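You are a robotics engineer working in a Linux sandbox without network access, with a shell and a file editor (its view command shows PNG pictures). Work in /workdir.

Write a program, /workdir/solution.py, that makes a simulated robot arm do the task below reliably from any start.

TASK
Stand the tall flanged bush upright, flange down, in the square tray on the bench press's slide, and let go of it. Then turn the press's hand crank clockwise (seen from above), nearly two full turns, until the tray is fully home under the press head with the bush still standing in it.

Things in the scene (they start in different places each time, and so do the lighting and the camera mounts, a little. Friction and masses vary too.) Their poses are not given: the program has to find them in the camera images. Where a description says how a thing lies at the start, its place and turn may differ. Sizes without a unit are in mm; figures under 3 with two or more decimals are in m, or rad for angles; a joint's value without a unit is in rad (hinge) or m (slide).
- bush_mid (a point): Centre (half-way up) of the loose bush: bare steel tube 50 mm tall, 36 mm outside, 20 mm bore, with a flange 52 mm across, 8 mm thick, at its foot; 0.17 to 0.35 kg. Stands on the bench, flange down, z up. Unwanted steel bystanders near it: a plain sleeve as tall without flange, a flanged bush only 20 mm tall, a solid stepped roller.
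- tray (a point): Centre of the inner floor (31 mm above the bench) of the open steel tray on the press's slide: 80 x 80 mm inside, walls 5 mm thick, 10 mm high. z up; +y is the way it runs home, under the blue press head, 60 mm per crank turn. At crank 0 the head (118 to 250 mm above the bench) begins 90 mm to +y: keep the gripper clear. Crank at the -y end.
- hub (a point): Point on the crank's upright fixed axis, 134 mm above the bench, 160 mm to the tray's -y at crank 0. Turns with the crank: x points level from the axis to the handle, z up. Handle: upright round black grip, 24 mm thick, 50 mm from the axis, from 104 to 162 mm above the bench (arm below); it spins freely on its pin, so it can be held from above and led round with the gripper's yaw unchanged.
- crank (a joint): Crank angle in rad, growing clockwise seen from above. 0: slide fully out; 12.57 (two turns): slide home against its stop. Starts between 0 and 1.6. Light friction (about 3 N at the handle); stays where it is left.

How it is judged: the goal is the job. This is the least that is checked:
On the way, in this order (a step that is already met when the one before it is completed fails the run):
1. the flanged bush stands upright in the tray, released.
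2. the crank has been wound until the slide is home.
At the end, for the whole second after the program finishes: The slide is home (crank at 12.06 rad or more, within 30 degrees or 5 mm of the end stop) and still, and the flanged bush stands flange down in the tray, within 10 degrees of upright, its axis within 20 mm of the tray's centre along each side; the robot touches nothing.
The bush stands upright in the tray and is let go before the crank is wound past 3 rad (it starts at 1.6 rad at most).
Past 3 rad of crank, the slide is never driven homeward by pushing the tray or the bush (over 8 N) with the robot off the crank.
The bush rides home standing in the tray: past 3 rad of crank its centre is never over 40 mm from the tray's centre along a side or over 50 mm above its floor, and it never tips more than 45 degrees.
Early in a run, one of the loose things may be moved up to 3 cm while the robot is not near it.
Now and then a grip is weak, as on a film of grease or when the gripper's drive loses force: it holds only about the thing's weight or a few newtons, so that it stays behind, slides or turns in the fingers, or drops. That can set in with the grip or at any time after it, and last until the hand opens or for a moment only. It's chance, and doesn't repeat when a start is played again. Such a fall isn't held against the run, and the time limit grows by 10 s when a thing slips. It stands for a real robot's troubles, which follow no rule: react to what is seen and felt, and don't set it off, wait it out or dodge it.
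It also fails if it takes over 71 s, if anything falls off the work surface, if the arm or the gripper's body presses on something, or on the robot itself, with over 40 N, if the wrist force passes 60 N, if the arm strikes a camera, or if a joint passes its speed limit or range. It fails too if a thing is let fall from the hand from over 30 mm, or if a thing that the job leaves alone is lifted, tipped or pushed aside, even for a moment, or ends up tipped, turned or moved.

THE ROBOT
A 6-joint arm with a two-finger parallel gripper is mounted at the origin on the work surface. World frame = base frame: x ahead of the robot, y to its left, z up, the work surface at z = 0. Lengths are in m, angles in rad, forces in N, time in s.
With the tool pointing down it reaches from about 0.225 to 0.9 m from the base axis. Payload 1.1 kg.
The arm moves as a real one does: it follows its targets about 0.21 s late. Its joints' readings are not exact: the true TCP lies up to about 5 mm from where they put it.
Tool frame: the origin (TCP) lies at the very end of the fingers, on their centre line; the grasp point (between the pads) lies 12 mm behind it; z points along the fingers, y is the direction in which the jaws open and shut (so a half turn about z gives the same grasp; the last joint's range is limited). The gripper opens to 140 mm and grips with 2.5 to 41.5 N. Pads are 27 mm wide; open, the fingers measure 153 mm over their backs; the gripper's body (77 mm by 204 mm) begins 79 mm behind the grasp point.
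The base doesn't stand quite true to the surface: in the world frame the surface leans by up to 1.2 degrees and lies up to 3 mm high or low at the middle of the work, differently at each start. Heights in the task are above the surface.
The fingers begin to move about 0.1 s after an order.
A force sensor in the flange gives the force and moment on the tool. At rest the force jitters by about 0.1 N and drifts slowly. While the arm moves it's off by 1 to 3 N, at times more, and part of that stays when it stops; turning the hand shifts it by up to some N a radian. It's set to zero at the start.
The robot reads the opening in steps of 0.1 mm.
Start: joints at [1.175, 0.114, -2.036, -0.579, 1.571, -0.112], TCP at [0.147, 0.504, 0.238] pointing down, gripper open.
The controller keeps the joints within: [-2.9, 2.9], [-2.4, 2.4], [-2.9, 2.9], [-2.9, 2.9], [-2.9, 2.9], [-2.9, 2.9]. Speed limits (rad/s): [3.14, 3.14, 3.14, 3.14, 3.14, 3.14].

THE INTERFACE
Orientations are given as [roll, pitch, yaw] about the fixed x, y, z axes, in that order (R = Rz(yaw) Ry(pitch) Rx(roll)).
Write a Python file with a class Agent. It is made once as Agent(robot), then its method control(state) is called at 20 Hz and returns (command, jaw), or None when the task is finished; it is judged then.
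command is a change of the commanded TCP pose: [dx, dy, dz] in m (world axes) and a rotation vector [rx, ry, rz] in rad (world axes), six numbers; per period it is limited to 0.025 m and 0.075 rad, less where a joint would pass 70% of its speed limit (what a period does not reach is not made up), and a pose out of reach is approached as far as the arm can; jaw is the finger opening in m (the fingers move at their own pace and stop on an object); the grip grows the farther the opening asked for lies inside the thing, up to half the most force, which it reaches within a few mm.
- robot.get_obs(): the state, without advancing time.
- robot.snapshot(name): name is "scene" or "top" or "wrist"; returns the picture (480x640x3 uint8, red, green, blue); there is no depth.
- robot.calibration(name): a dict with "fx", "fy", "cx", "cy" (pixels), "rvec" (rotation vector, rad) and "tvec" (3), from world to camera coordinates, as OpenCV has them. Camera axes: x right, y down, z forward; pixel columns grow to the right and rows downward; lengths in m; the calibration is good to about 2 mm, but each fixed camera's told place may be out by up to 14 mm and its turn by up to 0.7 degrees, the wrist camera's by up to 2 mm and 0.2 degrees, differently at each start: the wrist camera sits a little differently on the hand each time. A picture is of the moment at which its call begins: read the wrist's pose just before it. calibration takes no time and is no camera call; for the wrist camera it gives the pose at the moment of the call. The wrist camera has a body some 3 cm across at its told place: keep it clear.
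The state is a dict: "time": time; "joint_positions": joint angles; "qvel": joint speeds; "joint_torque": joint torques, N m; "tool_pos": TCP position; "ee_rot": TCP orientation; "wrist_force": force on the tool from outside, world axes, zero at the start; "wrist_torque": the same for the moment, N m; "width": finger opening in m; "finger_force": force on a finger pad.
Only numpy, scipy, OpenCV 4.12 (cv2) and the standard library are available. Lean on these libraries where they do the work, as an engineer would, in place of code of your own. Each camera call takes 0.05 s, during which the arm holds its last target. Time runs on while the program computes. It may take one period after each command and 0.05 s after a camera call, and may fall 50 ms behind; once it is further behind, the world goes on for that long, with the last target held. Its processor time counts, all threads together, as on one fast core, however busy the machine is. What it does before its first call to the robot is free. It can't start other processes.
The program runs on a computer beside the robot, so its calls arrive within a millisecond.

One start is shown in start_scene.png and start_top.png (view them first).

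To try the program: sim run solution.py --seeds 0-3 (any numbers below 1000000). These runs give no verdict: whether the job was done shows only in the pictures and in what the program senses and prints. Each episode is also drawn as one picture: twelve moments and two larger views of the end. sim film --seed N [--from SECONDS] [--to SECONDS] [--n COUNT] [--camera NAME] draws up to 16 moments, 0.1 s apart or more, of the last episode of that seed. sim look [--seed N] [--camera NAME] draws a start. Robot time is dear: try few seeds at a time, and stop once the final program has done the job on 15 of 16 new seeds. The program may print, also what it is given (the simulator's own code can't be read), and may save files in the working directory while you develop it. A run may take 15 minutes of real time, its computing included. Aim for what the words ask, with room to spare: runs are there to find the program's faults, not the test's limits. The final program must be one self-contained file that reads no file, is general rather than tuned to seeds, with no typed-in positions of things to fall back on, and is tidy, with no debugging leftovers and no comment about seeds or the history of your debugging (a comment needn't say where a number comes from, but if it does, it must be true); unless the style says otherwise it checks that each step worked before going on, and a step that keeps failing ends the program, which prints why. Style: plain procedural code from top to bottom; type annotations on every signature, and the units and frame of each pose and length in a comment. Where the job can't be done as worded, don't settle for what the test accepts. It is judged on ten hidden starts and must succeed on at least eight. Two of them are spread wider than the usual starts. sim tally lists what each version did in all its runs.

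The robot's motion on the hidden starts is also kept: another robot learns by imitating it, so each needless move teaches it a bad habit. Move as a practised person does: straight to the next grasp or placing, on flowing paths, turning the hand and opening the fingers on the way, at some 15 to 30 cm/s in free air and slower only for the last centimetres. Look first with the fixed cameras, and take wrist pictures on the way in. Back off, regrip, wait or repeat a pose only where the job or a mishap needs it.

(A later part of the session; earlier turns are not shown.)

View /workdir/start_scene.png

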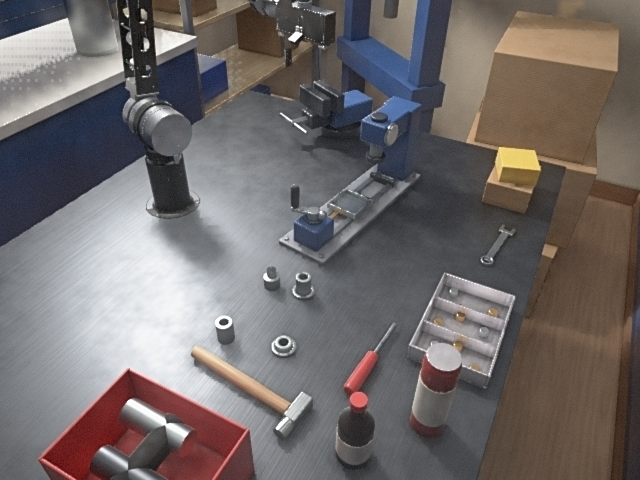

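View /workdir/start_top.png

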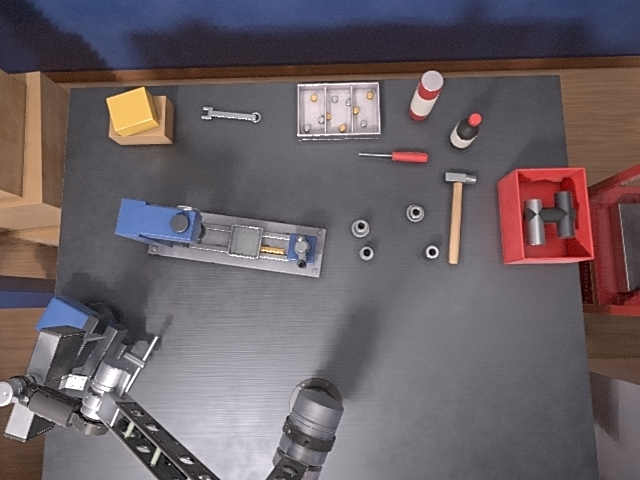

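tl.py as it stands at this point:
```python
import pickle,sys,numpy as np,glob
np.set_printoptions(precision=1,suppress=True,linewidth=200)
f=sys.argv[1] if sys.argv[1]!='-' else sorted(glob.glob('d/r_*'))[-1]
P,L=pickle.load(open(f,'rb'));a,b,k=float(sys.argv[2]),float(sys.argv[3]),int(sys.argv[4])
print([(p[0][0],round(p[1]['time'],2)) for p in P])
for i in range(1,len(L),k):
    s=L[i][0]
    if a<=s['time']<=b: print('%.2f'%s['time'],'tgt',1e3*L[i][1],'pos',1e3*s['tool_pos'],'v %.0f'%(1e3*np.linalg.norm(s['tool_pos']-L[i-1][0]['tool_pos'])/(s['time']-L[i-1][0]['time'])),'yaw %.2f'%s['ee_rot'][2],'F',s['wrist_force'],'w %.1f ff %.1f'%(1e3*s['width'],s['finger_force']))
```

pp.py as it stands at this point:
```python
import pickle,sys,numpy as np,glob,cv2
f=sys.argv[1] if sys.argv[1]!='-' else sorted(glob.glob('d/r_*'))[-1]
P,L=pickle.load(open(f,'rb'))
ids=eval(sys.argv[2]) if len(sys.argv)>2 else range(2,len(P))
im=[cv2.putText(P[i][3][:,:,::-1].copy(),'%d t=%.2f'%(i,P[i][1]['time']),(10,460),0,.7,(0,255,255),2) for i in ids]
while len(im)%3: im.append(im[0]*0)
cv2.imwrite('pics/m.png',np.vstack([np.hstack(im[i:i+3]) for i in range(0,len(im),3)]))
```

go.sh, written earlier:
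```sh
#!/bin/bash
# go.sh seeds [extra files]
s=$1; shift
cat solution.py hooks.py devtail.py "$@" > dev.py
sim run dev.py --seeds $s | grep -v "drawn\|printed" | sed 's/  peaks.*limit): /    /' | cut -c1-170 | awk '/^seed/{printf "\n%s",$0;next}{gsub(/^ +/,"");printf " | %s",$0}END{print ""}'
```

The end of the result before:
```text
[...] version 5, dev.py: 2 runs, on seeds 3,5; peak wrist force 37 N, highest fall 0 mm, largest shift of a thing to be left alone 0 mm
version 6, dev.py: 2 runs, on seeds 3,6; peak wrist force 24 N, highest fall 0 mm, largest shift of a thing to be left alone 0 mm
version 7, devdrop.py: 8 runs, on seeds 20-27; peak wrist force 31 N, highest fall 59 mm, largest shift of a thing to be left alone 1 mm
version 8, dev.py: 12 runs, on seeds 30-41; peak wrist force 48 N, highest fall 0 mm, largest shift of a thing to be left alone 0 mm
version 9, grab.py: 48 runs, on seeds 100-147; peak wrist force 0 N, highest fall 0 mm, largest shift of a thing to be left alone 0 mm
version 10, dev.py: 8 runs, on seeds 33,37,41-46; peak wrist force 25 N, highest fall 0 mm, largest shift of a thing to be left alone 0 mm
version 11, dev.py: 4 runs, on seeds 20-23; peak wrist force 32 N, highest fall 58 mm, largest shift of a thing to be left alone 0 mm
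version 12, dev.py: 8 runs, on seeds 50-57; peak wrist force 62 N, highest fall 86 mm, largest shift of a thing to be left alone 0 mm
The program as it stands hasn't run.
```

```bash
cd /workdir && sed -n 1185,1310p solution.py
```

```bash
cd /workdir && python3 tl.py d/r_1799223331_576.pkl 0 80 3 | cut -c1-170 | awk 'NR==1 || $1>14'
```

```text
    in_line = end + press_axes(scene.press) @ [0, 0.06, 0.012]
    return plan(arm, [off_bush, in_line, end], press_attitude(scene.press), 0.04)


def load_tray(arm: Arm, scene: Scene) -> Steps:
    """Stand the bush in the tray and let go; if it gets away, find it and take it again.  Returns the
    route to the handle, which the hand is by then on."""
    for _ in range(6):
        held = yield from take_bush(arm, scene)
        if held and bush_lean(scene) > LYING:
            print("the bush has fallen over: standing it up")
            yield from stand_up(arm, scene)
        elif held and (yield from carry_to_tray(arm, scene)):
            yield from let_go(arm)
            route = route_to_handle(arm, scene)
            while remaining(route) > 0 and arm.state["tool_pos"][2] < tray_centre(scene.press)[2] + 0.055:
                yield from advance(arm, route)
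            if stands_in_tray(look(arm), scene.press):
                return route
            print("the bush does not stand in the tray")
        else:
            print("the bush is not in the hand")
        yield from find_again(arm, scene)
        if rests_in_tray(scene):
            return route_to_handle(arm, scene)
    raise Failure("the bush could not be stood in the tray")


# ---------------------------------------------------------------- winding the crank

def take_handle(arm: Arm, scene: Scene, route: Route) -> Steps:
    """Follow a route to the handle, measure the crank on the way in and grip; returns whether it is held."""
    for distance in (0.085, 0.035):  # m before the handle
        while remaining(route) > distance:
            yield from advance(arm, route)
        if update_press(scene, look(arm)):
            bend(route, handle_grip(scene.press), 0.02)
    yield from follow(arm, route)
    yield from settle(arm, 0.007)
    return (yield from close_on(arm, HANDLE_RADIUS))


def wind(arm: Arm, press: Array) -> Steps:
    """Lead the handle round until the slide is felt to meet its stop, or the handle binds or gets away.
    The circle gives way to the force on the hand.  Keeps the press pose's crank angle up to date."""
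    axes = press_axes(press)
    centre = arm.state["tool_pos"] - axes @ crank_axes(press[CRANK]) @ [CRANK_RADIUS, 0, 0]  # of the TCP's circle, m, world
    led, rate = press[CRANK], 0.0  # the target's crank angle (rad) and its rate (rad/s)
    while grips(arm, HANDLE_RADIUS) and led < CRANK_HOME + 0.4:
        x, y, _ = (arm.state["tool_pos"] - centre) @ axes @ crank_axes(press[CRANK])
        press[CRANK] -= np.arctan2(y, x)
        backward = axes @ crank_axes(press[CRANK]) @ [0, 1, 0]
        force = arm.state["wrist_force"] - arm.free_force  # N, world
        if force @ backward > (8.5 if press[CRANK] > CRANK_HOME - 0.3 else 16.0) or np.linalg.norm(force) > 36:
            break
        centre = centre + 0.00035 * PERIOD * (force - 4.0 * backward)  # m/s per N, beyond the crank's own friction
        to_go = max(CRANK_HOME - 0.08 - led - rate * PERIOD, 0)
        rate = min(rate + 8.0 * PERIOD, WIND_RATE, np.sqrt(FEEL_RATE ** 2 + 2 * 6.0 * to_go))  # 8 and 6 rad/s^2
        led += rate * PERIOD
        ahead = CRANK_RADIUS * rate * ARM_EASING  # m along the tangent, or the lag would shrink the circle
        yield from tell(arm, centre + axes @ crank_axes(led) @ [CRANK_RADIUS, -ahead, 0], arm.attitude)
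    yield from halt(arm)


def leave_handle(arm: Arm, scene: Scene) -> Steps:
    """Let go, rise above the handle and read the crank's angle from a wrist picture."""
    if arm.state["width"] > 2 * HANDLE_RADIUS - 0.006:
        yield from let_go(arm)
    above = on_bench(scene.press, arm.target) + (HANDLE_TOP + 0.028) * UP
    yield from follow(arm, plan(arm, [above], arm.attitude))
    yield from settle(arm, 0.012)
    yield from let_go(arm)
    view = look(arm)
    scene.press[CRANK] = find_crank([view], [scene.press], scene.press[CRANK] + np.arange(-2.0, 0.6, 0.06))
    scene.press_views = [view]
    if not update_press(scene, view):
        raise Failure("the wrist camera does not show the crank")


def wind_home(arm: Arm, scene: Scene, route: Route) -> Steps:
    """Take the handle by a route and wind the slide home; if it is seen to be short, take it again."""
    for _ in range(5):
        if (yield from take_handle(arm, scene, route)):
            yield from wind(arm, scene.press)
        yield from leave_handle(arm, scene)
        if scene.press[CRANK] > CRANK_HOME - 0.15:
            return
        print(f"the crank is only at {scene.press[CRANK]:.2f} rad: taking the handle again")
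        end = handle_grip(scene.press)
        route = plan(arm, [np.r_[end[:2], arm.target[2]], end], arm.attitude, 0.015)
    raise Failure("the slide could not be wound home")


# ---------------------------------------------------------------- the job

def do_job(arm: Arm) -> Steps:
    """The whole job."""
    scene = survey(look(arm, "top"), look(arm, "scene"))
    yield from pass_the_press(arm, scene)
    route = yield from load_tray(arm, scene)
    yield from wind_home(arm, scene, route)
    print(f"the slide is home, with the crank at {scene.press[CRANK]:.2f} rad")
    if stands_in_tray(corrected(scene, look(arm, "scene")), scene.press):
        print("the bush is seen standing in the tray")
    else:
        print("the bush is not seen standing in the tray; the hand may hide it from the scene camera")


class Agent:
    """Runs the job, one command a period."""

    def __init__(self, robot: Any) -> None:
        state = robot.get_obs()
        self.arm = Arm(robot, state, np.array(state["tool_pos"]), state["ee_rot"][2] * UP, state["width"])
        self.steps = do_job(self.arm)

    def control(self, state: dict) -> Optional[tuple[Array, float]]:
        """The next (command, jaw), or None when the job is over."""
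        self.arm.state = state
        try:
            return next(self.steps, None)
        except Failure as failure:
            print(f"giving up: {failure}")
            return None
```

```text
[('t', 0.0), ('s', 0.05), ('w', 1.96), ('w', 2.61), ('w', 2.81), ('w', 3.11), ('w', 3.41), ('w', 5.21), ('w', 6.61), ('w', 8.11), ('w', 8.91), ('s', 8.96), ('w', 10.88), 
14.03 tgt [583.5 232.5  44. ] pos [585.7 233.8  44. ] v 21 yaw -1.34 F [ 5.8  1.3 11.6] w 34.7 ff 20.8
14.18 tgt [583.5 232.5  46. ] pos [585.4 233.6  43.7] v 20 yaw -1.34 F [ 8.5  1.9 -0.3] w 39.5 ff 0.0
14.32 tgt [583.5 232.5  64. ] pos [584.1 233.2  44.5] v 17 yaw -1.34 F [ 8.6  1.2 -0.3] w 58.5 ff 0.0
14.47 tgt [583.4 230.2  96.3] pos [582.5 232.8  53.5] v 90 yaw -1.34 F [ 9.2  1.3 -0.8] w 59.9 ff 0.0
14.62 tgt [582.8 212.6 117.1] pos [583.2 232.1  77.7] v 188 yaw -1.34 F [ 8.6  1.9 -0.9] w 60.0 ff 0.0
14.82 tgt [581.1 162.4 127.8] pos [584.8 217.9 111.1] v 180 yaw -1.34 F [8.5 1.9 0.7] w 60.0 ff 0.0
14.97 tgt [580.  122.3 133.6] pos [583.5 189.2 122.6] v 250 yaw -1.34 F [8.5 2.2 0.3] w 60.0 ff 0.0
15.18 tgt [584.6  69.4 132.3] pos [582.1 136.9 132.5] v 263 yaw -1.34 F [ 8.6  2.2 -0.5] w 60.0 ff 0.0
15.38 tgt [591.4  40.1 126.2] pos [584.6  86.6 133.7] v 261 yaw -1.34 F [8.5 1.  0.2] w 60.0 ff 0.0
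15.53 tgt [592.5  35.4 125.3] pos [588.6  57.6 130.8] v 175 yaw -1.34 F [ 8.7  1.4 -0.8] w 60.0 ff 0.0
15.68 tgt [592.5  35.4 125.3] pos [590.6  42.4 126.9] v 72 yaw -1.34 F [8.  0.8 0.2] w 60.0 ff 0.0
15.82 tgt [592.5  35.4 125.3] pos [592.   38.  126.2] v 17 yaw -1.34 F [ 8.9  1.6 -0.2] w 60.0 ff 0.0
15.97 tgt [592.5  35.4 125.3] pos [592.5  37.1 126.1] v 5 yaw -1.34 F [ 8.7  1.6 -0.3] w 36.4 ff 0.0
16.12 tgt [590.2  39.6 126.3] pos [593.1  37.4 126.3] v 0 yaw -1.34 F [8.5 4.4 0.5] w 22.6 ff 20.8
16.27 tgt [578.5  52.  126.4] pos [592.8  37.6 126.3] v 7 yaw -1.34 F [14.6  3.1 -3.5] w 22.6 ff 20.8
16.43 tgt [569.4  76.6 126.4] pos [586.1  44.1 126.5] v 86 yaw -1.34 F [14.1  0.5 -3.9] w 22.6 ff 20.8
16.57 tgt [574.9 104.  126.3] pos [576.9  60.  126.8] v 141 yaw -1.34 F [12.5 -2.  -3.1] w 22.6 ff 20.8
16.73 tgt [592.3 123.1 126. ] pos [574.5  84.  127.1] v 166 yaw -1.34 F [14.6 -3.4 -7.2] w 22.6 ff 20.8
16.88 tgt [616.5 132.1 125.8] pos [583.7 106.1 127.1] v 160 yaw -1.34 F [ 8.  -4.   0.8] w 22.6 ff 20.8
17.02 tgt [642.1 128.8 125.6] pos [602.2 121.5 127. ] v 162 yaw -1.34 F [ 5.2 -2.6  2.5] w 22.6 ff 20.8
17.18 tgt [663.3 114.1 125.6] pos [625.4 126.6 126.6] v 158 yaw -1.34 F [ 3.2 -4.6  3.5] w 22.6 ff 20.8
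17.32 tgt [675.3  91.3 125.6] pos [647.8 123.  126.3] v 154 yaw -1.34 F [3.3 1.5 4.6] w 23.6 ff 2.6
17.48 tgt [675.4  65.3 125.8] pos [664.4 106.5 125.8] v 160 yaw -1.34 F [1.4 0.4 5.4] w 23.6 ff 3.6
17.62 tgt [663.6  42.1 125.9] pos [672.2  83.5 125.7] v 165 yaw -1.34 F [8.1 1.4 0.6] w 23.6 ff 0.0
17.77 tgt [642.6  26.9 126. ] pos [669.8  58.6 126.1] v 170 yaw -1.34 F [ 7.9  1.5 -1.3] w 23.6 ff 0.0
17.93 tgt [616.9  23.2 126.2] pos [654.9  38.4 126.4] v 166 yaw -1.34 F [9.6 1.4 0.1] w 23.6 ff 0.0
18.07 tgt [592.5  31.6 126.4] pos [633.1  27.8 126.8] v 163 yaw -1.34 F [ 8.9  1.4 -0.3] w 23.6 ff 0.0
18.23 tgt [574.7  50.5 126.6] pos [608.9  27.9 127.2] v 161 yaw -1.34 F [8.7 1.7 0.3] w 23.6 ff 0.0
18.38 tgt [567.6  75.3 126.8] pos [587.9  39.2 127.6] v 162 yaw -1.34 F [8.6 0.8 0.1] w 23.6 ff 0.0
18.52 tgt [572.8 100.7 126.9] pos [574.8  60.  127.9] v 168 yaw -1.34 F [ 7.5  0.9 -0.6] w 23.6 ff 0.0
18.68 tgt [589.1 120.8 126.8] pos [572.2  84.9 128. ] v 167 yaw -1.34 F [8.5 1.4 0.3] w 23.6 ff 0.0
18.82 tgt [612.8 131.  126.6] pos [581.4 107.7 128.1] v 165 yaw -1.34 F [ 8.   0.4 -0.7] w 23.6 ff 0.0
18.98 tgt [638.6 129.1 126.4] pos [599.6 123.7 127.7] v 162 yaw -1.34 F [8.7 1.3 0.4] w 23.6 ff 0.0
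19.12 tgt [660.7 115.6 126.2] pos [622.9 129.9 127.3] v 162 yaw -1.34 F [ 8.7  2.2 -0.7] w 23.6 ff 0.0
19.27 tgt [673.9  93.4 126. ] pos [646.1 125.6 126.9] v 159 yaw -1.34 F [ 9.2  1.8 -0.2] w 23.6 ff 0.0
19.43 tgt [675.5  67.8 125.9] pos [664.3 111.8 126.7] v 161 yaw -1.33 F [11.8  6.7 -2.2] w 23.6 ff 2.6
19.57 tgt [665.1  44.3 125.8] pos [672.9  86.4 126.2] v 178 yaw -1.34 F [10.7  4.6 -0.8] w 23.6 ff 1.7
19.73 tgt [644.9  28.2 125.8] pos [670.4  60.5 125.5] v 176 yaw -1.34 F [ 9.8  1.5 -0.1] w 23.6 ff 0.0
19.88 tgt [619.6  23.3 126. ] pos [656.6  39.9 126.1] v 164 yaw -1.34 F [ 9.5  1.4 -0.5] w 23.6 ff 0.0
20.02 tgt [604.5  28.2 126.1] pos [635.6  28.3 126.6] v 159 yaw -1.34 F [8.2 1.1 0.1] w 23.6 ff 0.0
20.18 tgt [597.1  32.9 126.3] pos [616.1  26.8 127. ] v 115 yaw -1.34 F [8.4 1.8 0.5] w 23.6 ff 0.0
20.32 tgt [595.3  34.8 126.3] pos [603.9  29.5 127.2] v 70 yaw -1.34 F [8.7 1.3 0.4] w 23.6 ff 0.0
20.48 tgt [594.2  35.7 126.3] pos [598.2  33.2 127.1] v 33 yaw -1.34 F [ 9.   1.5 -0.7] w 23.6 ff 0.0
20.62 tgt [591.6  37.5 126.3] pos [596.1  35.1 126.9] v 18 yaw -1.34 F [ 9.4  1.1 -0.3] w 23.6 ff 0.0
20.77 tgt [589.1  39.5 126.3] pos [593.6  36.9 126.9] v 21 yaw -1.34 F [ 8.9  1.1 -0.5] w 23.6 ff 0.0
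20.93 tgt [586.7  41.6 126.3] pos [591.1  38.9 127. ] v 21 yaw -1.34 F [ 8.7  1.4 -0.4] w 23.6 ff 0.0
21.07 tgt [584.4  43.8 126.4] pos [588.6  40.9 127.1] v 21 yaw -1.34 F [ 8.4  0.7 -0.6] w 23.6 ff 0.0
21.23 tgt [582.3  46.2 126.4] pos [586.3  43.1 127.1] v 21 yaw -1.34 F [ 8.6  1.1 -0.3] w 23.6 ff 0.0
21.38 tgt [580.3  48.7 126.4] pos [584.   45.4 127.1] v 21 yaw -1.34 F [ 9.3  1.5 -0.2] w 23.6 ff 0.0
21.52 tgt [578.5  51.4 126.4] pos [582.   47.8 127.1] v 21 yaw -1.34 F [ 8.8  1.  -0.3] w 23.6 ff 0.0
21.68 tgt [580.   50.4 127.1] pos [580.   50.4 127.1] v 21 yaw -1.34 F [ 8.7  0.9 -0.4] w 23.6 ff 0.0
21.82 tgt [580.   50.4 127.1] pos [579.1  52.  127.3] v 2 yaw -1.34 F [ 8.6  0.8 -0.1] w 23.6 ff 0.0
21.98 tgt [579.9  50.5 139.1] pos [579.5  51.9 127.6] v 4 yaw -1.34 F [8.8 1.2 0.2] w 47.2 ff 0.0
22.12 tgt [579.4  50.7 167.8] pos [579.2  51.9 132.4] v 59 yaw -1.34 F [ 8.9  0.6 -0.6] w 59.5 ff 0.0
22.27 tgt [579.1  50.8 186.8] pos [579.6  51.9 151.7] v 159 yaw -1.34 F [ 8.7  1.  -1.3] w 60.0 ff 0.0
22.43 tgt [579.   50.9 190.4] pos [580.5  51.9 175.3] v 141 yaw -1.34 F [8.9 2.4 0.4] w 60.0 ff 0.0
22.68 tgt [600.7  33.9 185. ] pos [581.2  50.5 189.5] v 31 yaw -1.34 F [ 8.   1.4 -0.2] w 60.0 ff 0.0
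22.82 tgt [602.6  32.4 161.7] pos [592.3  42.2 189.3] v 116 yaw -1.34 F [8.4 1.9 0.5] w 60.0 ff 0.0
23.02 tgt [603.5  32.3 128.5] pos [602.1  34.3 168.2] v 139 yaw -1.34 F [ 8.9  0.7 -0.6] w 60.0 ff 0.0
23.18 tgt [603.5  32.3 122.9] pos [603.7  33.1 145. ] v 161 yaw -1.34 F [ 7.9  0.9 -0.1] w 60.0 ff 0.0
23.32 tgt [603.5  32.3 122.9] pos [603.4  32.8 128.9] v 71 yaw -1.34 F [ 8.5  1.4 -0.2] w 60.0 ff 0.0
23.48 tgt [603.5  32.3 122.9] pos [604.   32.8 125.4] v 10 yaw -1.34 F [8.5 1.2 0.1] w 55.3 ff 0.0
23.62 tgt [603.5  32.3 122.9] pos [604.2  32.8 124.8] v 4 yaw -1.34 F [ 8.4  1.2 -0.1] w 25.8 ff 0.0
23.77 tgt [603.5  32.3 122.9] pos [604.   32.8 124.2] v 4 yaw -1.34 F [ 8.5  0.9 -0.1] w 12.7 ff 0.0
23.93 tgt [603.3  32.3 134.9] pos [603.9  32.8 124. ] v 0 yaw -1.34 F [8.6 1.1 0.3] w 12.1 ff 0.0
24.07 tgt [602.9  32.3 163.8] pos [602.2  32.8 127. ] v 49 yaw -1.34 F [ 8.2  1.4 -0.5] w 12.0 ff 0.0
24.23 tgt [602.6  32.3 183.7] pos [602.8  32.8 146.8] v 164 yaw -1.34 F [ 9.1  1.4 -0.9] w 12.0 ff 0.0
24.38 tgt [602.5  32.3 187.9] pos [603.7  32.8 171.1] v 146 yaw -1.34 F [ 8.8  1.7 -0.1] w 12.0 ff 0.0
24.52 tgt [602.5  32.3 187.9] pos [603.4  32.8 183.7] v 54 yaw -1.34 F [8.7 1.7 0.3] w 12.0 ff 0.0
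24.77 tgt [607.4  30.7 169.4] pos [603.   32.8 187.3] v 9 yaw -1.34 F [8.3 1.6 0.3] w 55.0 ff 0.0
24.93 tgt [607.7  30.4 133.8] pos [607.2  32.5 180.9] v 84 yaw -1.34 F [9.3 1.9 0.7] w 59.8 ff 0.0
25.12 tgt [607.8  30.3 124.7] pos [608.4  31.8 152. ] v 152 yaw -1.34 F [9.3 1.3 0.7] w 60.0 ff 0.0
25.27 tgt [607.8  30.3 123.9] pos [607.9  31.6 133.2] v 98 yaw -1.34 F [ 8.1  1.1 -0.6] w 60.0 ff 0.0
25.43 tgt [607.8  30.3 123.9] pos [608.1  31.3 127. ] v 21 yaw -1.34 F [ 7.9  1.2 -0.1] w 60.0 ff 0.0
25.57 tgt [607.8  30.3 123.9] pos [608.5  31.1 126. ] v 5 yaw -1.34 F [ 8.2  1.4 -0. ] w 36.4 ff 0.0
25.73 tgt [607.8  30.3 123.9] pos [608.3  31.1 125.4] v 4 yaw -1.34 F [ 8.2  1.4 -0. ] w 13.8 ff 0.0
25.88 tgt [607.7  30.3 129.9] pos [608.2  31.  125. ] v 2 yaw -1.34 F [ 7.9  1.3 -0.1] w 12.1 ff 0.0
26.02 tgt [607.3  30.4 153.9] pos [607.2  31.1 125.7] v 22 yaw -1.34 F [ 8.4  1.7 -0.8] w 12.0 ff 0.0
26.18 tgt [606.9  30.4 180.1] pos [606.6  31.1 139.5] v 137 yaw -1.34 F [ 7.9  2.3 -0.1] w 12.0 ff 0.0
26.32 tgt [606.7  30.4 188.2] pos [607.7  31.  164.9] v 167 yaw -1.34 F [ 8.6  0.9 -0.7] w 12.0 ff 0.0
26.48 tgt [606.7  30.4 188.9] pos [607.8  31.  182.1] v 82 yaw -1.34 F [ 8.4  0.5 -0.1] w 12.0 ff 0.0
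26.68 tgt [620.7  31.1 188.9] pos [606.9  31.  187.7] v 14 yaw -1.34 F [ 8.2  1.4 -0.2] w 35.6 ff 0.0
26.88 tgt [641.3  32.4 176.9] pos [617.1  30.7 190.1] v 83 yaw -1.34 F [7.2 1.6 0.1] w 59.3 ff 0.0
27.02 tgt [641.6  32.6 147.8] pos [633.1  31.5 184.2] v 114 yaw -1.34 F [8.5 1.7 0.7] w 59.9 ff 0.0
27.23 tgt [641.6  32.5 125.3] pos [641.   32.7 158.2] v 144 yaw -1.34 F [8.2 1.6 0.3] w 60.0 ff 0.0
27.38 tgt [641.6  32.5 123.2] pos [641.5  32.9 136.6] v 131 yaw -1.34 F [ 9.2  1.4 -0.8] w 60.0 ff 0.0
27.52 tgt [641.6  32.5 123.2] pos [641.6  33.  126.9] v 35 yaw -1.34 F [ 8.2  1.5 -0. ] w 60.0 ff 0.0
27.68 tgt [641.6  32.5 123.2] pos [642.2  33.1 125.4] v 6 yaw -1.34 F [8.5 1.7 0.1] w 46.5 ff 0.0
27.82 tgt [641.6  32.5 123.2] pos [642.2  33.2 124.9] v 4 yaw -1.34 F [8.4 1.4 0.4] w 17.0 ff 0.0
27.98 tgt [641.6  32.5 125.2] pos [642.   33.2 124.4] v 3 yaw -1.34 F [8.3 1.4 0.6] w 12.2 ff 0.0
28.12 tgt [641.3  32.4 143.2] pos [641.9  33.2 124.3] v 3 yaw -1.34 F [ 8.8  1.4 -0. ] w 12.0 ff 0.0
28.27 tgt [640.7  32.2 172.7] pos [640.1  33.2 131.9] v 93 yaw -1.34 F [ 8.8  1.8 -1.7] w 12.0 ff 0.0
28.43 tgt [640.5  32.1 186.1] pos [641.2  33.2 155.9] v 176 yaw -1.34 F [ 8.1  1.  -1.1] w 12.0 ff 0.0
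28.57 tgt [640.5  32.1 188.2] pos [641.7  33.2 177.4] v 115 yaw -1.34 F [8.  0.7 0.3] w 12.0 ff 0.0
28.73 tgt [643.9  39.3 188.2] pos [641.1  33.2 185.7] v 32 yaw -1.34 F [8.6 1.3 0.3] w 16.7 ff 0.0
28.93 tgt [654.3  60.9 188.2] pos [641.7  35.  188.2] v 40 yaw -1.34 F [ 8.4  0.  -0.9] w 55.0 ff 0.0
29.12 tgt [667.9  88.9 185.3] pos [652.3  55.6 189.4] v 143 yaw -1.34 F [8.5 1.6 0.1] w 59.9 ff 0.0
29.27 tgt [670.3  93.1 166.6] pos [662.2  76.1 187.8] v 153 yaw -1.34 F [8.2 1.7 0.1] w 60.0 ff 0.0
29.48 tgt [671.   92.9 131.1] pos [669.6  91.  171.8] v 120 yaw -1.34 F [ 8.8  1.6 -0. ] w 60.0 ff 0.0
29.62 tgt [671.   92.9 123.8] pos [671.4  92.9 149.2] v 171 yaw -1.34 F [8.3 1.2 0.5] w 60.0 ff 0.0
29.77 tgt [671.   92.9 123.2] pos [670.7  93.2 130.9] v 85 yaw -1.34 F [ 8.8  1.  -0.6] w 60.0 ff 0.0
29.93 tgt [671.   92.9 123.2] pos [671.4  93.4 126.2] v 15 yaw -1.34 F [8.6 2.  0.7] w 60.0 ff 0.0
30.07 tgt [671.   92.9 123.2] pos [671.6  93.5 125.3] v 4 yaw -1.34 F [8.3 1.6 0.6] w 36.4 ff 0.0
30.23 tgt [672.6  90.  125. ] pos [671.7  93.5 125. ] v 0 yaw -1.34 F [7.4 1.7 2.3] w 22.8 ff 20.7
30.38 tgt [674.2  73.1 125.2] pos [671.7  93.5 125. ] v 2 yaw -1.34 F [6.7 3.8 2.6] w 22.8 ff 20.7
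30.52 tgt [666.5  48.2 125.2] pos [673.1  85.8 125. ] v 85 yaw -1.34 F [13.   7.1 -3. ] w 22.8 ff 20.7
30.68 tgt [645.5  30.2 125.3] pos [671.6  66.1 124.8] v 153 yaw -1.34 F [14.5  5.2 -3.7] w 22.8 ff 20.7
30.82 tgt [620.4  25.8 125.4] pos [658.4  44.  124.8] v 173 yaw -1.34 F [12.7  3.  -2.8] w 22.8 ff 20.7
30.98 tgt [606.   30.8 125.4] pos [637.3  31.8 125. ] v 159 yaw -1.34 F [12.4  3.1 -2.9] w 22.8 ff 20.7
31.12 tgt [599.   35.5 125.3] pos [618.   30.1 125.2] v 113 yaw -1.34 F [12.   3.  -2.9] w 22.8 ff 20.7
31.27 tgt [597.5  37.3 125.1] pos [606.   33.  125.4] v 69 yaw -1.34 F [12.4  3.2 -4.2] w 22.8 ff 20.7
31.43 tgt [596.5  38.2 124.9] pos [600.3  35.6 125.5] v 29 yaw -1.34 F [11.8  1.6 -2.8] w 22.8 ff 20.7
31.57 tgt [594.   40.  124.8] pos [598.3  36.8 125.6] v 14 yaw -1.34 F [10.4 -0.2 -1.7] w 22.8 ff 20.7
31.73 tgt [591.5  41.8 124.7] pos [596.   38.2 125.6] v 20 yaw -1.34 F [ 9.8 -2.6 -0.2] w 22.8 ff 20.7
31.88 tgt [589.2  43.6 124.7] pos [593.5  40.  125.7] v 21 yaw -1.34 F [ 8.8 -3.7  0.8] w 22.8 ff 20.7
32.02 tgt [586.9  45.6 124.8] pos [591.   42.  125.7] v 21 yaw -1.34 F [ 7.5 -3.9  1.8] w 22.8 ff 20.7
32.17 tgt [584.7  47.7 124.9] pos [588.7  44.1 125.8] v 21 yaw -1.34 F [ 8.4 -3.6  1.4] w 22.8 ff 20.7
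32.33 tgt [582.7  49.9 124.9] pos [586.5  46.5 125.8] v 21 yaw -1.34 F [ 7.6 -4.1  2.1] w 22.8 ff 20.7
32.48 tgt [580.8  52.3 125.1] pos [584.4  48.9 125.8] v 22 yaw -1.34 F [ 6.9 -4.1  2. ] w 22.8 ff 20.7
32.62 tgt [582.4  51.5 125.9] pos [582.4  51.5 125.9] v 22 yaw -1.34 F [ 7.2 -3.   2. ] w 22.8 ff 20.7
32.77 tgt [582.4  51.5 125.9] pos [581.4  53.1 126. ] v 2 yaw -1.34 F [ 6.7 -2.9  1.3] w 22.8 ff 20.7
32.92 tgt [582.2  51.4 137.9] pos [581.5  54.2 126.1] v 5 yaw -1.34 F [ 8.4  1.2 -0.5] w 46.4 ff 0.0
33.08 tgt [581.6  51.3 166.5] pos [581.3  53.9 130.7] v 59 yaw -1.34 F [ 9.   2.4 -1.3] w 59.3 ff 0.0
33.23 tgt [581.2  51.2 185.5] pos [581.8  53.8 150.2] v 160 yaw -1.34 F [8.8 2.2 0.1] w 59.9 ff 0.0
33.38 tgt [581.1  51.2 189.2] pos [582.5  53.8 173.9] v 142 yaw -1.34 F [8.3 1.4 0.4] w 60.0 ff 0.0
```

```bash
cd /workdir && python3 - <<'E'
import pickle
P,L=pickle.load(open('d/r_1799223331_576.pkl','rb'))
print([(i,p[0][0],round(p[1]['time'],2)) for i,p in enumerate(P)])
E
cat u.py
```

```text
[(0, 't', 0.0), (1, 's', 0.05), (2, 'w', 1.96), (3, 'w', 2.61), (4, 'w', 2.81), (5, 'w', 3.11), (6, 'w', 3.41), (7, 'w', 5.21), (8, 'w', 6.61), (9, 'w', 8.11), (10, 'w', 8.91), (11, 's', 8.96), (12, 'w', 10.88), (13, 'w', 10.93), (14, 'w', 11.03), (15, 'w', 11.38), (16, 'w', 12.47), (17, 'w', 12.53), (18, 'w', 14.72), (19, 'w', 15.07), (20, 'w', 15.28), (21, 'w', 22.48), (22, 'w', 22.57), (23, 'w', 22.93), (24, 'w', 24.57), (25, 'w', 24.62), (26, 'w', 24.93), (27, 'w', 26.57), (28, 'w', 26.73), (29, 'w', 27.07), (30, 'w', 28.73), (31, 'w', 29.02), (32, 'w', 29.38), (33, 'w', 33.42), (34, 's', 33.48), (35, 't', 33.52), (36, 's', 33.58), (37, 'w', 33.62)]
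import pickle,time,glob,sys
from solution import *
np.set_printoptions(precision=3,suppress=True,linewidth=200)
def draw(v,ol,s=3,im=None,col=(0,255,0)):
    if im is None: im=cv2.resize(v.image[:,:,::-1],None,fx=s,fy=s,interpolation=cv2.INTER_CUBIC)
    for u in pixels(v.matrix,ol[:,0]): cv2.circle(im,tuple(np.rint((u+.5)*s-.5).astype(int)),1,col,-1)
    return im
def views(P): return [make_view(q[3],q[2],q[1] if q[0]=='wrist' else None) for q in P]
def starts():
    for f in sorted(glob.glob('d/[gh]*.pkl')):
        d=pickle.load(open(f,'rb'));yield f,make_view(d['top'],d['cal_top'],None),make_view(d['scene'],d['cal_scene'],None)
    for f in sorted(glob.glob('d/r_*.pkl')+glob.glob('d/drop/*')):
        yield (f,*views(pickle.load(open(f,'rb'))[0][:2]))
```

```bash
cd /workdir && python3 pp.py d/r_1799223331_576.pkl "[21,24,27,30,31,33,34,35,20]"
```

View /workdir/pics/m.png

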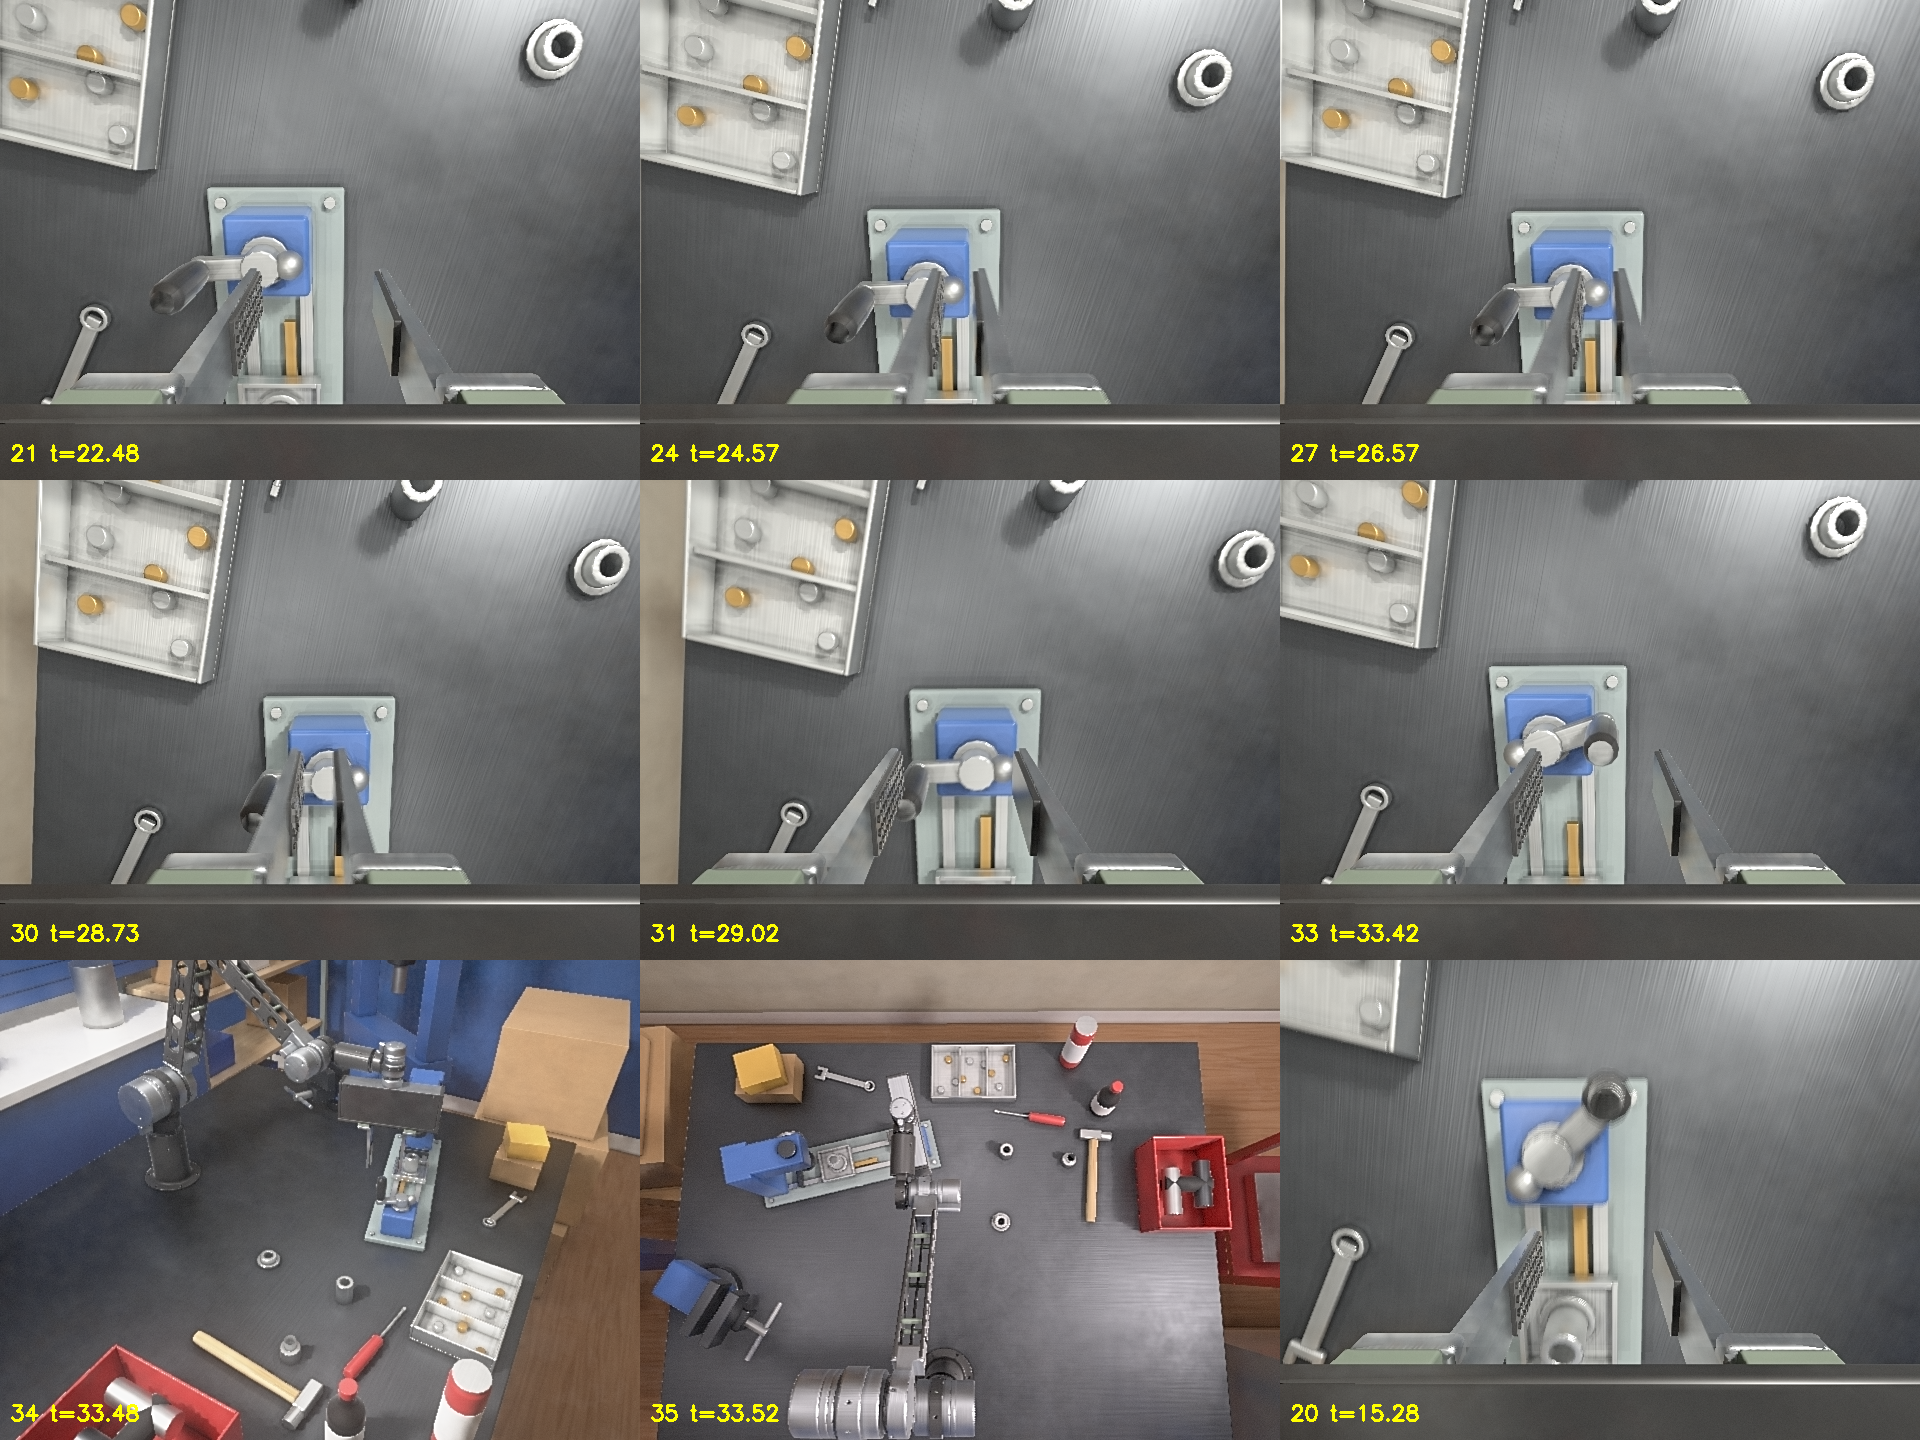

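```bash
cd /workdir && python3 - <<'E'
import pickle,numpy as np,glob
for f in sorted(glob.glob('d/r_*')):
    P,L=pickle.load(open(f,'rb'))
    F=np.array([np.linalg.norm(l[0]['wrist_force']) for l in L]);i=F.argmax()
    print(f,round(F[i],1),round(L[i][0]['time'],2),round(L[-1][0]['time'],1))
E
python3 tl.py d/r_1799223304_518.pkl 0 80 1 | cut -c1-170 | awk 'NR==1 || ($1>5.5 && $1<9)'
```

```bash
cd /workdir && sim film --seed 57 --from 6 --n 16 --camera wrist; sim film --seed 57 --from 6 --n 16
```

```text
d/r_1799223298_427.pkl 28.3 13.68 14.3
d/r_1799223304_518.pkl 57.5 6.46 19.6
d/r_1799223305_390.pkl 19.2 17.31 20.4
d/r_1799223327_660.pkl 28.5 9.81 17.7
d/r_1799223331_576.pkl 27.5 7.26 33.4
d/r_1799223345_686.pkl 19.1 30.69 34.9
d/r_1799223347_462.pkl 34.5 28.27 31.3
[('t', 0.0), ('s', 0.05), ('w', 2.61), ('w', 2.71), ('w', 3.01), ('w', 4.81), ('w', 5.81), ('w', 7.31), ('w', 8.11), ('s', 8.16), ('w', 10.08), ('w', 10.73), ('w', 10.93)
5.51 tgt [481.5  88.2  94.6] pos [444.8  31.6  95.5] v 265 yaw -1.82 F [ 1.5  1.5 -2.1] w 35.9 ff 20.7
5.56 tgt [492.2  96.4  94.6] pos [450.6  43.4  95.5] v 264 yaw -1.82 F [ 1.7  0.9 -2. ] w 35.9 ff 20.7
5.61 tgt [503.6 103.6  94.5] pos [457.4  54.7  95.5] v 263 yaw -1.82 F [ 1.6  0.3 -1.9] w 35.9 ff 20.7
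5.66 tgt [515.6 109.8  94.5] pos [465.2  65.3  95.5] v 263 yaw -1.82 F [ 1.3  1.  -3.2] w 35.9 ff 20.7
5.71 tgt [527.9 115.4  94.5] pos [473.9  75.2  95.5] v 263 yaw -1.82 F [ 1.   1.  -2.7] w 35.9 ff 20.7
5.76 tgt [540.1 121.   94.1] pos [483.4  84.2  95.5] v 263 yaw -1.82 F [ 1.3  0.4 -3.5] w 35.9 ff 20.7
5.81 tgt [562.4 131.1  92.4] pos [493.8  92.3  95.4] v 263 yaw -1.82 F [ 0.5  1.3 -4.4] w 35.9 ff 20.7
5.91 tgt [573.5 136.1  90.3] pos [515.5 106.1  95.3] v 257 yaw -1.82 F [ 2.8  1.1 -2.8] w 35.9 ff 20.7
5.96 tgt [580.4 139.3  87.3] pos [525.3 111.7  95. ] v 226 yaw -1.82 F [ 0.3  0.4 -3.5] w 35.9 ff 20.7
6.01 tgt [584.9 141.3  83.3] pos [536.3 117.4  94.4] v 248 yaw -1.82 F [ 0.2  0.1 -3.1] w 35.9 ff 20.7
6.06 tgt [587.1 142.3  78.6] pos [548.1 123.   93.6] v 262 yaw -1.82 F [ 2.6  0.2 -2.1] w 35.9 ff 20.7
6.11 tgt [587.4 142.4  71.2] pos [559.  128.1  92.1] v 241 yaw -1.82 F [ 2.5  0.8 -2. ] w 35.9 ff 20.7
6.16 tgt [587.4 142.4  64.5] pos [568.1 132.3  90. ] v 205 yaw -1.82 F [ 3.3  0.5 -0.3] w 38.3 ff 0.0
6.21 tgt [587.5 142.5  60.2] pos [575.1 135.5  87.1] v 165 yaw -1.82 F [2.7 0.5 0.1] w 39.5 ff 0.0
6.26 tgt [587.5 142.5  58.3] pos [579.4 137.7  82.6] v 132 yaw -1.82 F [ 2.1 -0.1  0.5] w 39.7 ff 0.0
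6.31 tgt [587.5 142.5  56.9] pos [582.9 139.2  78.1] v 120 yaw -1.82 F [-5.  -1.4 28.1] w 39.9 ff 17.0
6.36 tgt [587.5 142.5  56.3] pos [589.6 140.3  77.7] v 134 yaw -1.82 F [-1.1 -2.8 25.2] w 35.3 ff 12.3
6.41 tgt [587.5 142.5  77.4] pos [594.3 140.5  77.4] v 96 yaw -1.82 F [-8.9 -4.2 41.2] w 28.2 ff 20.3
6.46 tgt [587.5 142.5  77.4] pos [597.1 140.9  77.3] v 55 yaw -1.82 F [-18.8  -5.7  54. ] w 25.3 ff 27.3
6.51 tgt [587.5 142.5  77.4] pos [597.8 141.   77.6] v 16 yaw -1.82 F [-12.7  -4.7  40.7] w 24.3 ff 20.2
6.56 tgt [587.5 142.5  77.4] pos [596.2 141.2  77.7] v 33 yaw -1.82 F [ 5.8 -2.  14.8] w 24.0 ff 7.5
6.61 tgt [587.5 142.5  77.4] pos [594.1 141.7  77.9] v 44 yaw -1.82 F [-2.2  0.6 13.7] w 28.8 ff 7.0
6.66 tgt [587.5 142.5  77.4] pos [592.1 142.3  78.6] v 43 yaw -1.82 F [-6.6  1.  16.7] w 37.6 ff 8.8
6.71 tgt [587.5 142.5  79.4] pos [591.5 142.5  79.9] v 29 yaw -1.82 F [-3.6  0.7 12.9] w 47.7 ff 6.0
6.76 tgt [587.5 142.5  83.4] pos [591.2 142.5  80.6] v 17 yaw -1.82 F [-1.5  0.9  9.4] w 55.6 ff 4.4
6.81 tgt [587.5 142.5  89.4] pos [590.6 142.5  80.9] v 12 yaw -1.82 F [-0.9  1.4  7.2] w 58.5 ff 3.6
6.86 tgt [587.5 142.5  97.4] pos [589.8 142.5  81. ] v 18 yaw -1.82 F [0.3 1.6 3.6] w 59.5 ff 2.0
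6.91 tgt [587.5 142.5 107.4] pos [588.5 142.4  81.5] v 28 yaw -1.82 F [ 2.5  1.1 -0.9] w 59.8 ff 0.0
6.96 tgt [587.5 142.5 115.1] pos [587.  142.2  83.1] v 43 yaw -1.82 F [ 2.2  1.2 -1.4] w 59.9 ff 0.0
7.01 tgt [587.5 142.5 120.9] pos [586.2 142.   86.8] v 76 yaw -1.82 F [ 2.9  0.5 -1.9] w 59.9 ff 0.0
7.06 tgt [587.5 142.5 124.6] pos [586.3 142.1  92.9] v 122 yaw -1.82 F [ 2.9  0.3 -1.5] w 60.0 ff 0.0
7.11 tgt [587.5 142.5 126. ] pos [586.9 142.3 100.3] v 150 yaw -1.82 F [ 2.4  0.5 -1.7] w 60.0 ff 0.0
7.16 tgt [587.5 142.5 127.3] pos [587.6 142.4 107.7] v 148 yaw -1.82 F [ 2.4 -0.4 -0.5] w 60.0 ff 0.0
7.21 tgt [587.5 142.5 127.3] pos [588.  142.5 114.1] v 128 yaw -1.82 F [ 2.9  0.3 -0.1] w 60.0 ff 0.0
7.26 tgt [587.5 142.5 127.3] pos [588.3 142.7 119.1] v 99 yaw -1.82 F [1.8 0.4 0.8] w 60.0 ff 0.0
7.31 tgt [587.5 142.5 127.3] pos [588.3 142.8 122.5] v 69 yaw -1.82 F [ 2.8  1.6 -0.2] w 60.0 ff 0.0
7.41 tgt [587.5 142.5 129.3] pos [587.9 142.9 125.7] v 32 yaw -1.82 F [ 2.2  0.5 -0.6] w 60.0 ff 0.0
7.46 tgt [587.5 142.5 133.3] pos [587.7 142.9 126.3] v 12 yaw -1.82 F [ 2.1  0.5 -0.5] w 60.0 ff 0.0
7.51 tgt [587.5 142.5 139.3] pos [587.5 143.  126.6] v 9 yaw -1.82 F [ 2.2  0.8 -0.8] w 60.0 ff 0.0
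7.56 tgt [587.5 142.5 147.3] pos [587.2 143.  127.3] v 15 yaw -1.82 F [ 2.3  0.8 -1. ] w 60.0 ff 0.0
7.61 tgt [587.5 142.5 157.3] pos [587.  142.9 129. ] v 34 yaw -1.82 F [ 2.   0.5 -1.2] w 60.0 ff 0.0
7.66 tgt [587.5 142.5 169.3] pos [586.9 143.  132.1] v 62 yaw -1.82 F [ 1.5  0.7 -1.1] w 60.0 ff 0.0
7.71 tgt [587.5 142.5 180.6] pos [586.9 143.  137. ] v 97 yaw -1.82 F [ 1.8  1.7 -1.2] w 60.0 ff 0.0
7.76 tgt [587.5 142.5 189.8] pos [587.1 143.  143.7] v 134 yaw -1.82 F [ 2.   1.7 -1. ] w 60.0 ff 0.0
7.81 tgt [587.5 142.5 197. ] pos [587.3 143.1 152. ] v 167 yaw -1.82 F [ 2.6  1.3 -0.6] w 60.0 ff 0.0
7.86 tgt [587.5 142.5 202.2] pos [587.7 143.1 161.5] v 189 yaw -1.82 F [ 1.6  0.8 -1.2] w 60.0 ff 0.0
7.91 tgt [587.5 142.5 205.1] pos [588.1 143.2 171.3] v 196 yaw -1.82 F [ 2.   0.5 -1.8] w 60.0 ff 0.0
7.96 tgt [587.5 142.5 206.5] pos [588.5 143.3 180.5] v 185 yaw -1.82 F [ 1.8  0.2 -1.3] w 60.0 ff 0.0
8.01 tgt [587.5 142.5 207.3] pos [588.7 143.3 188.6] v 162 yaw -1.82 F [ 3.   0.8 -0.1] w 60.0 ff 0.0
8.06 tgt [587.5 142.5 207.3] pos [588.8 143.3 195.1] v 130 yaw -1.82 F [ 2.6  1.5 -0.3] w 60.0 ff 0.0
8.11 tgt [583.8 136.4 203.6] pos [588.8 143.3 199.8] v 95 yaw -1.82 F [2.7 1.1 0.2] w 60.0 ff 0.0
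```

```text
picture: /workdir/pics/part_1_57.png
picture: /workdir/pics/part_2_57.png
```

View /workdir/pics/part_1_57.png

View /workdir/pics/part_2_57.png

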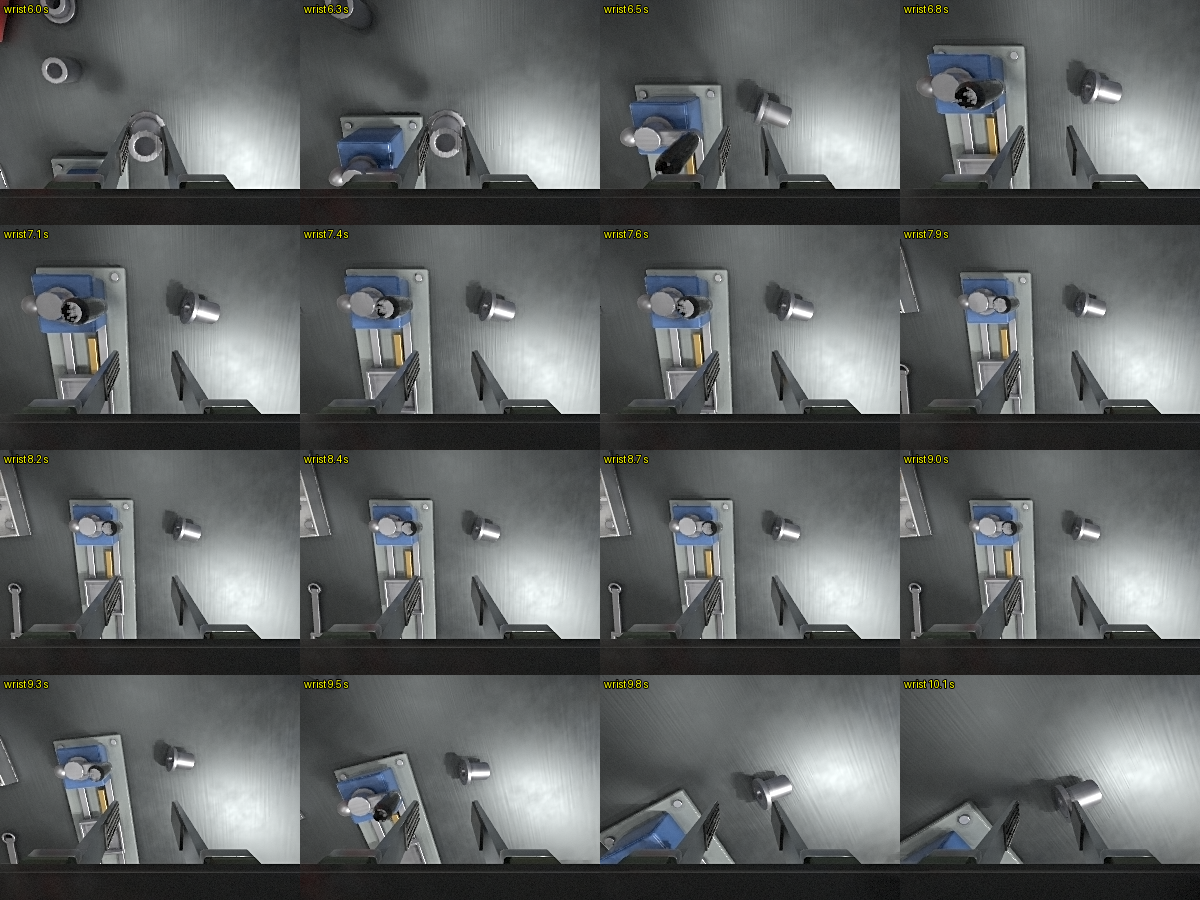

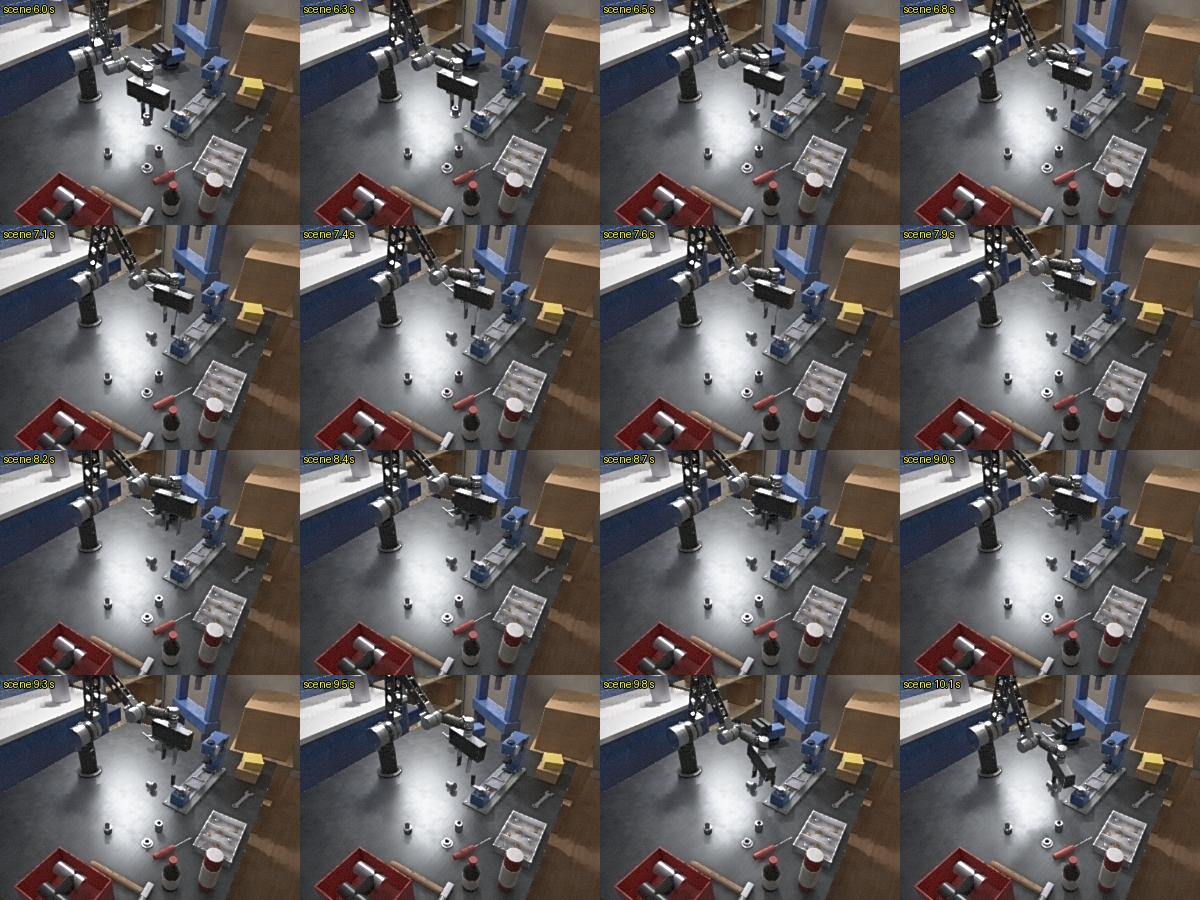

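```bash
cd /workdir && cat t8.py; cat > stopfa.py <<'E'

_fa=find_again
def find_again(arm,scene):
    import pickle
    yield from _fa(arm,scene)
    raise Failure("stop")
_ff=find_fallen
_n=[0]
def find_fallen(*a):
    import pickle,time
    pickle.dump(a,open('/workdir/d/ff_%d_%d.pkl'%(time.time(),_n[0]),'wb'));_n[0]+=1
    return _ff(*a)
E
./go.sh 57 inject.py d1.py stopfa.py; ls d/ff* d/drop
```

```text
from u import *
ims=[];i2=[]
for f in sorted(glob.glob('d/drop/*')):
    P,L=pickle.load(open(f,'rb'));V=views(P);s=survey(V[0],V[1]);update_press(s,V[3]);update_press(s,V[4])
    c=on_bench(s.press,P[-4][1]['tool_pos']);t=time.process_time();ch=new_edges(s,V[-2]);w=unbrushed(V[-1])
    sc,pose=find_fallen(w,ch,s.press,c,s.bystanders);t=time.process_time()-t
    print(f,'%.2f (%.2f) t%.1f'%(sc,all_round_match(w,pose),t),to_press(s.press,pose[:3]),np.degrees(np.linalg.norm(pose[3:])).round(),np.linalg.norm(pose[:2]-c[:2]).round(3))
    im=draw(w,part_placer(w,BUSH,pose)(pose),3);u=(pixels(w.matrix,pose[:3])*3).astype(int);ims.append(np.pad(im,((240,240),(240,240),(0,0)))[u[1]+60:u[1]+420,u[0]:u[0]+480])
    g=cv2.cvtColor((np.linalg.norm(ch.grain,axis=2)*255).astype(np.uint8),8);g=cv2.resize(g,None,fx=2,fy=2)
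    im=draw(ch,part_placer(ch,BUSH,pose)(pose)[::3],2,g);u=(pixels(ch.matrix,c)*2).astype(int);i2.append(im[u[1]-220:u[1]+140,u[0]-240:u[0]+240])
cv2.imwrite('pics/m.png',np.vstack([np.hstack(ims[:4]),np.hstack(i2[:4]),np.hstack(ims[4:]),np.hstack(i2[4:])]))

seed 57: ran (10.4 s, 0.75 s of it while the program computed) | {'wrist_N': 6.33, 'joint_speed': 0.2} | drop at 1.5 | sag 4.0 | the bush is not in the hand | find_fallen (0.49, array([-0.157, -0.002,  0.007]), array([0.2 , 0.19])) | update_fallen (True, array([-0.157, -0.002,  0.007]), array([0.17, 0.2 ])) | giving up: stop | /workdir/d/r_1799223517_302.pkl | 1 run
d/ff_1799223515_0.pkl

d/drop:
r_1799222284_936.pkl
r_1799222285_118.pkl
r_1799222286_650.pkl
r_1799222286_827.pkl
r_1799222299_936.pkl
r_1799222301_37.pkl
r_1799222301_811.pkl
r_1799222302_749.pkl
```

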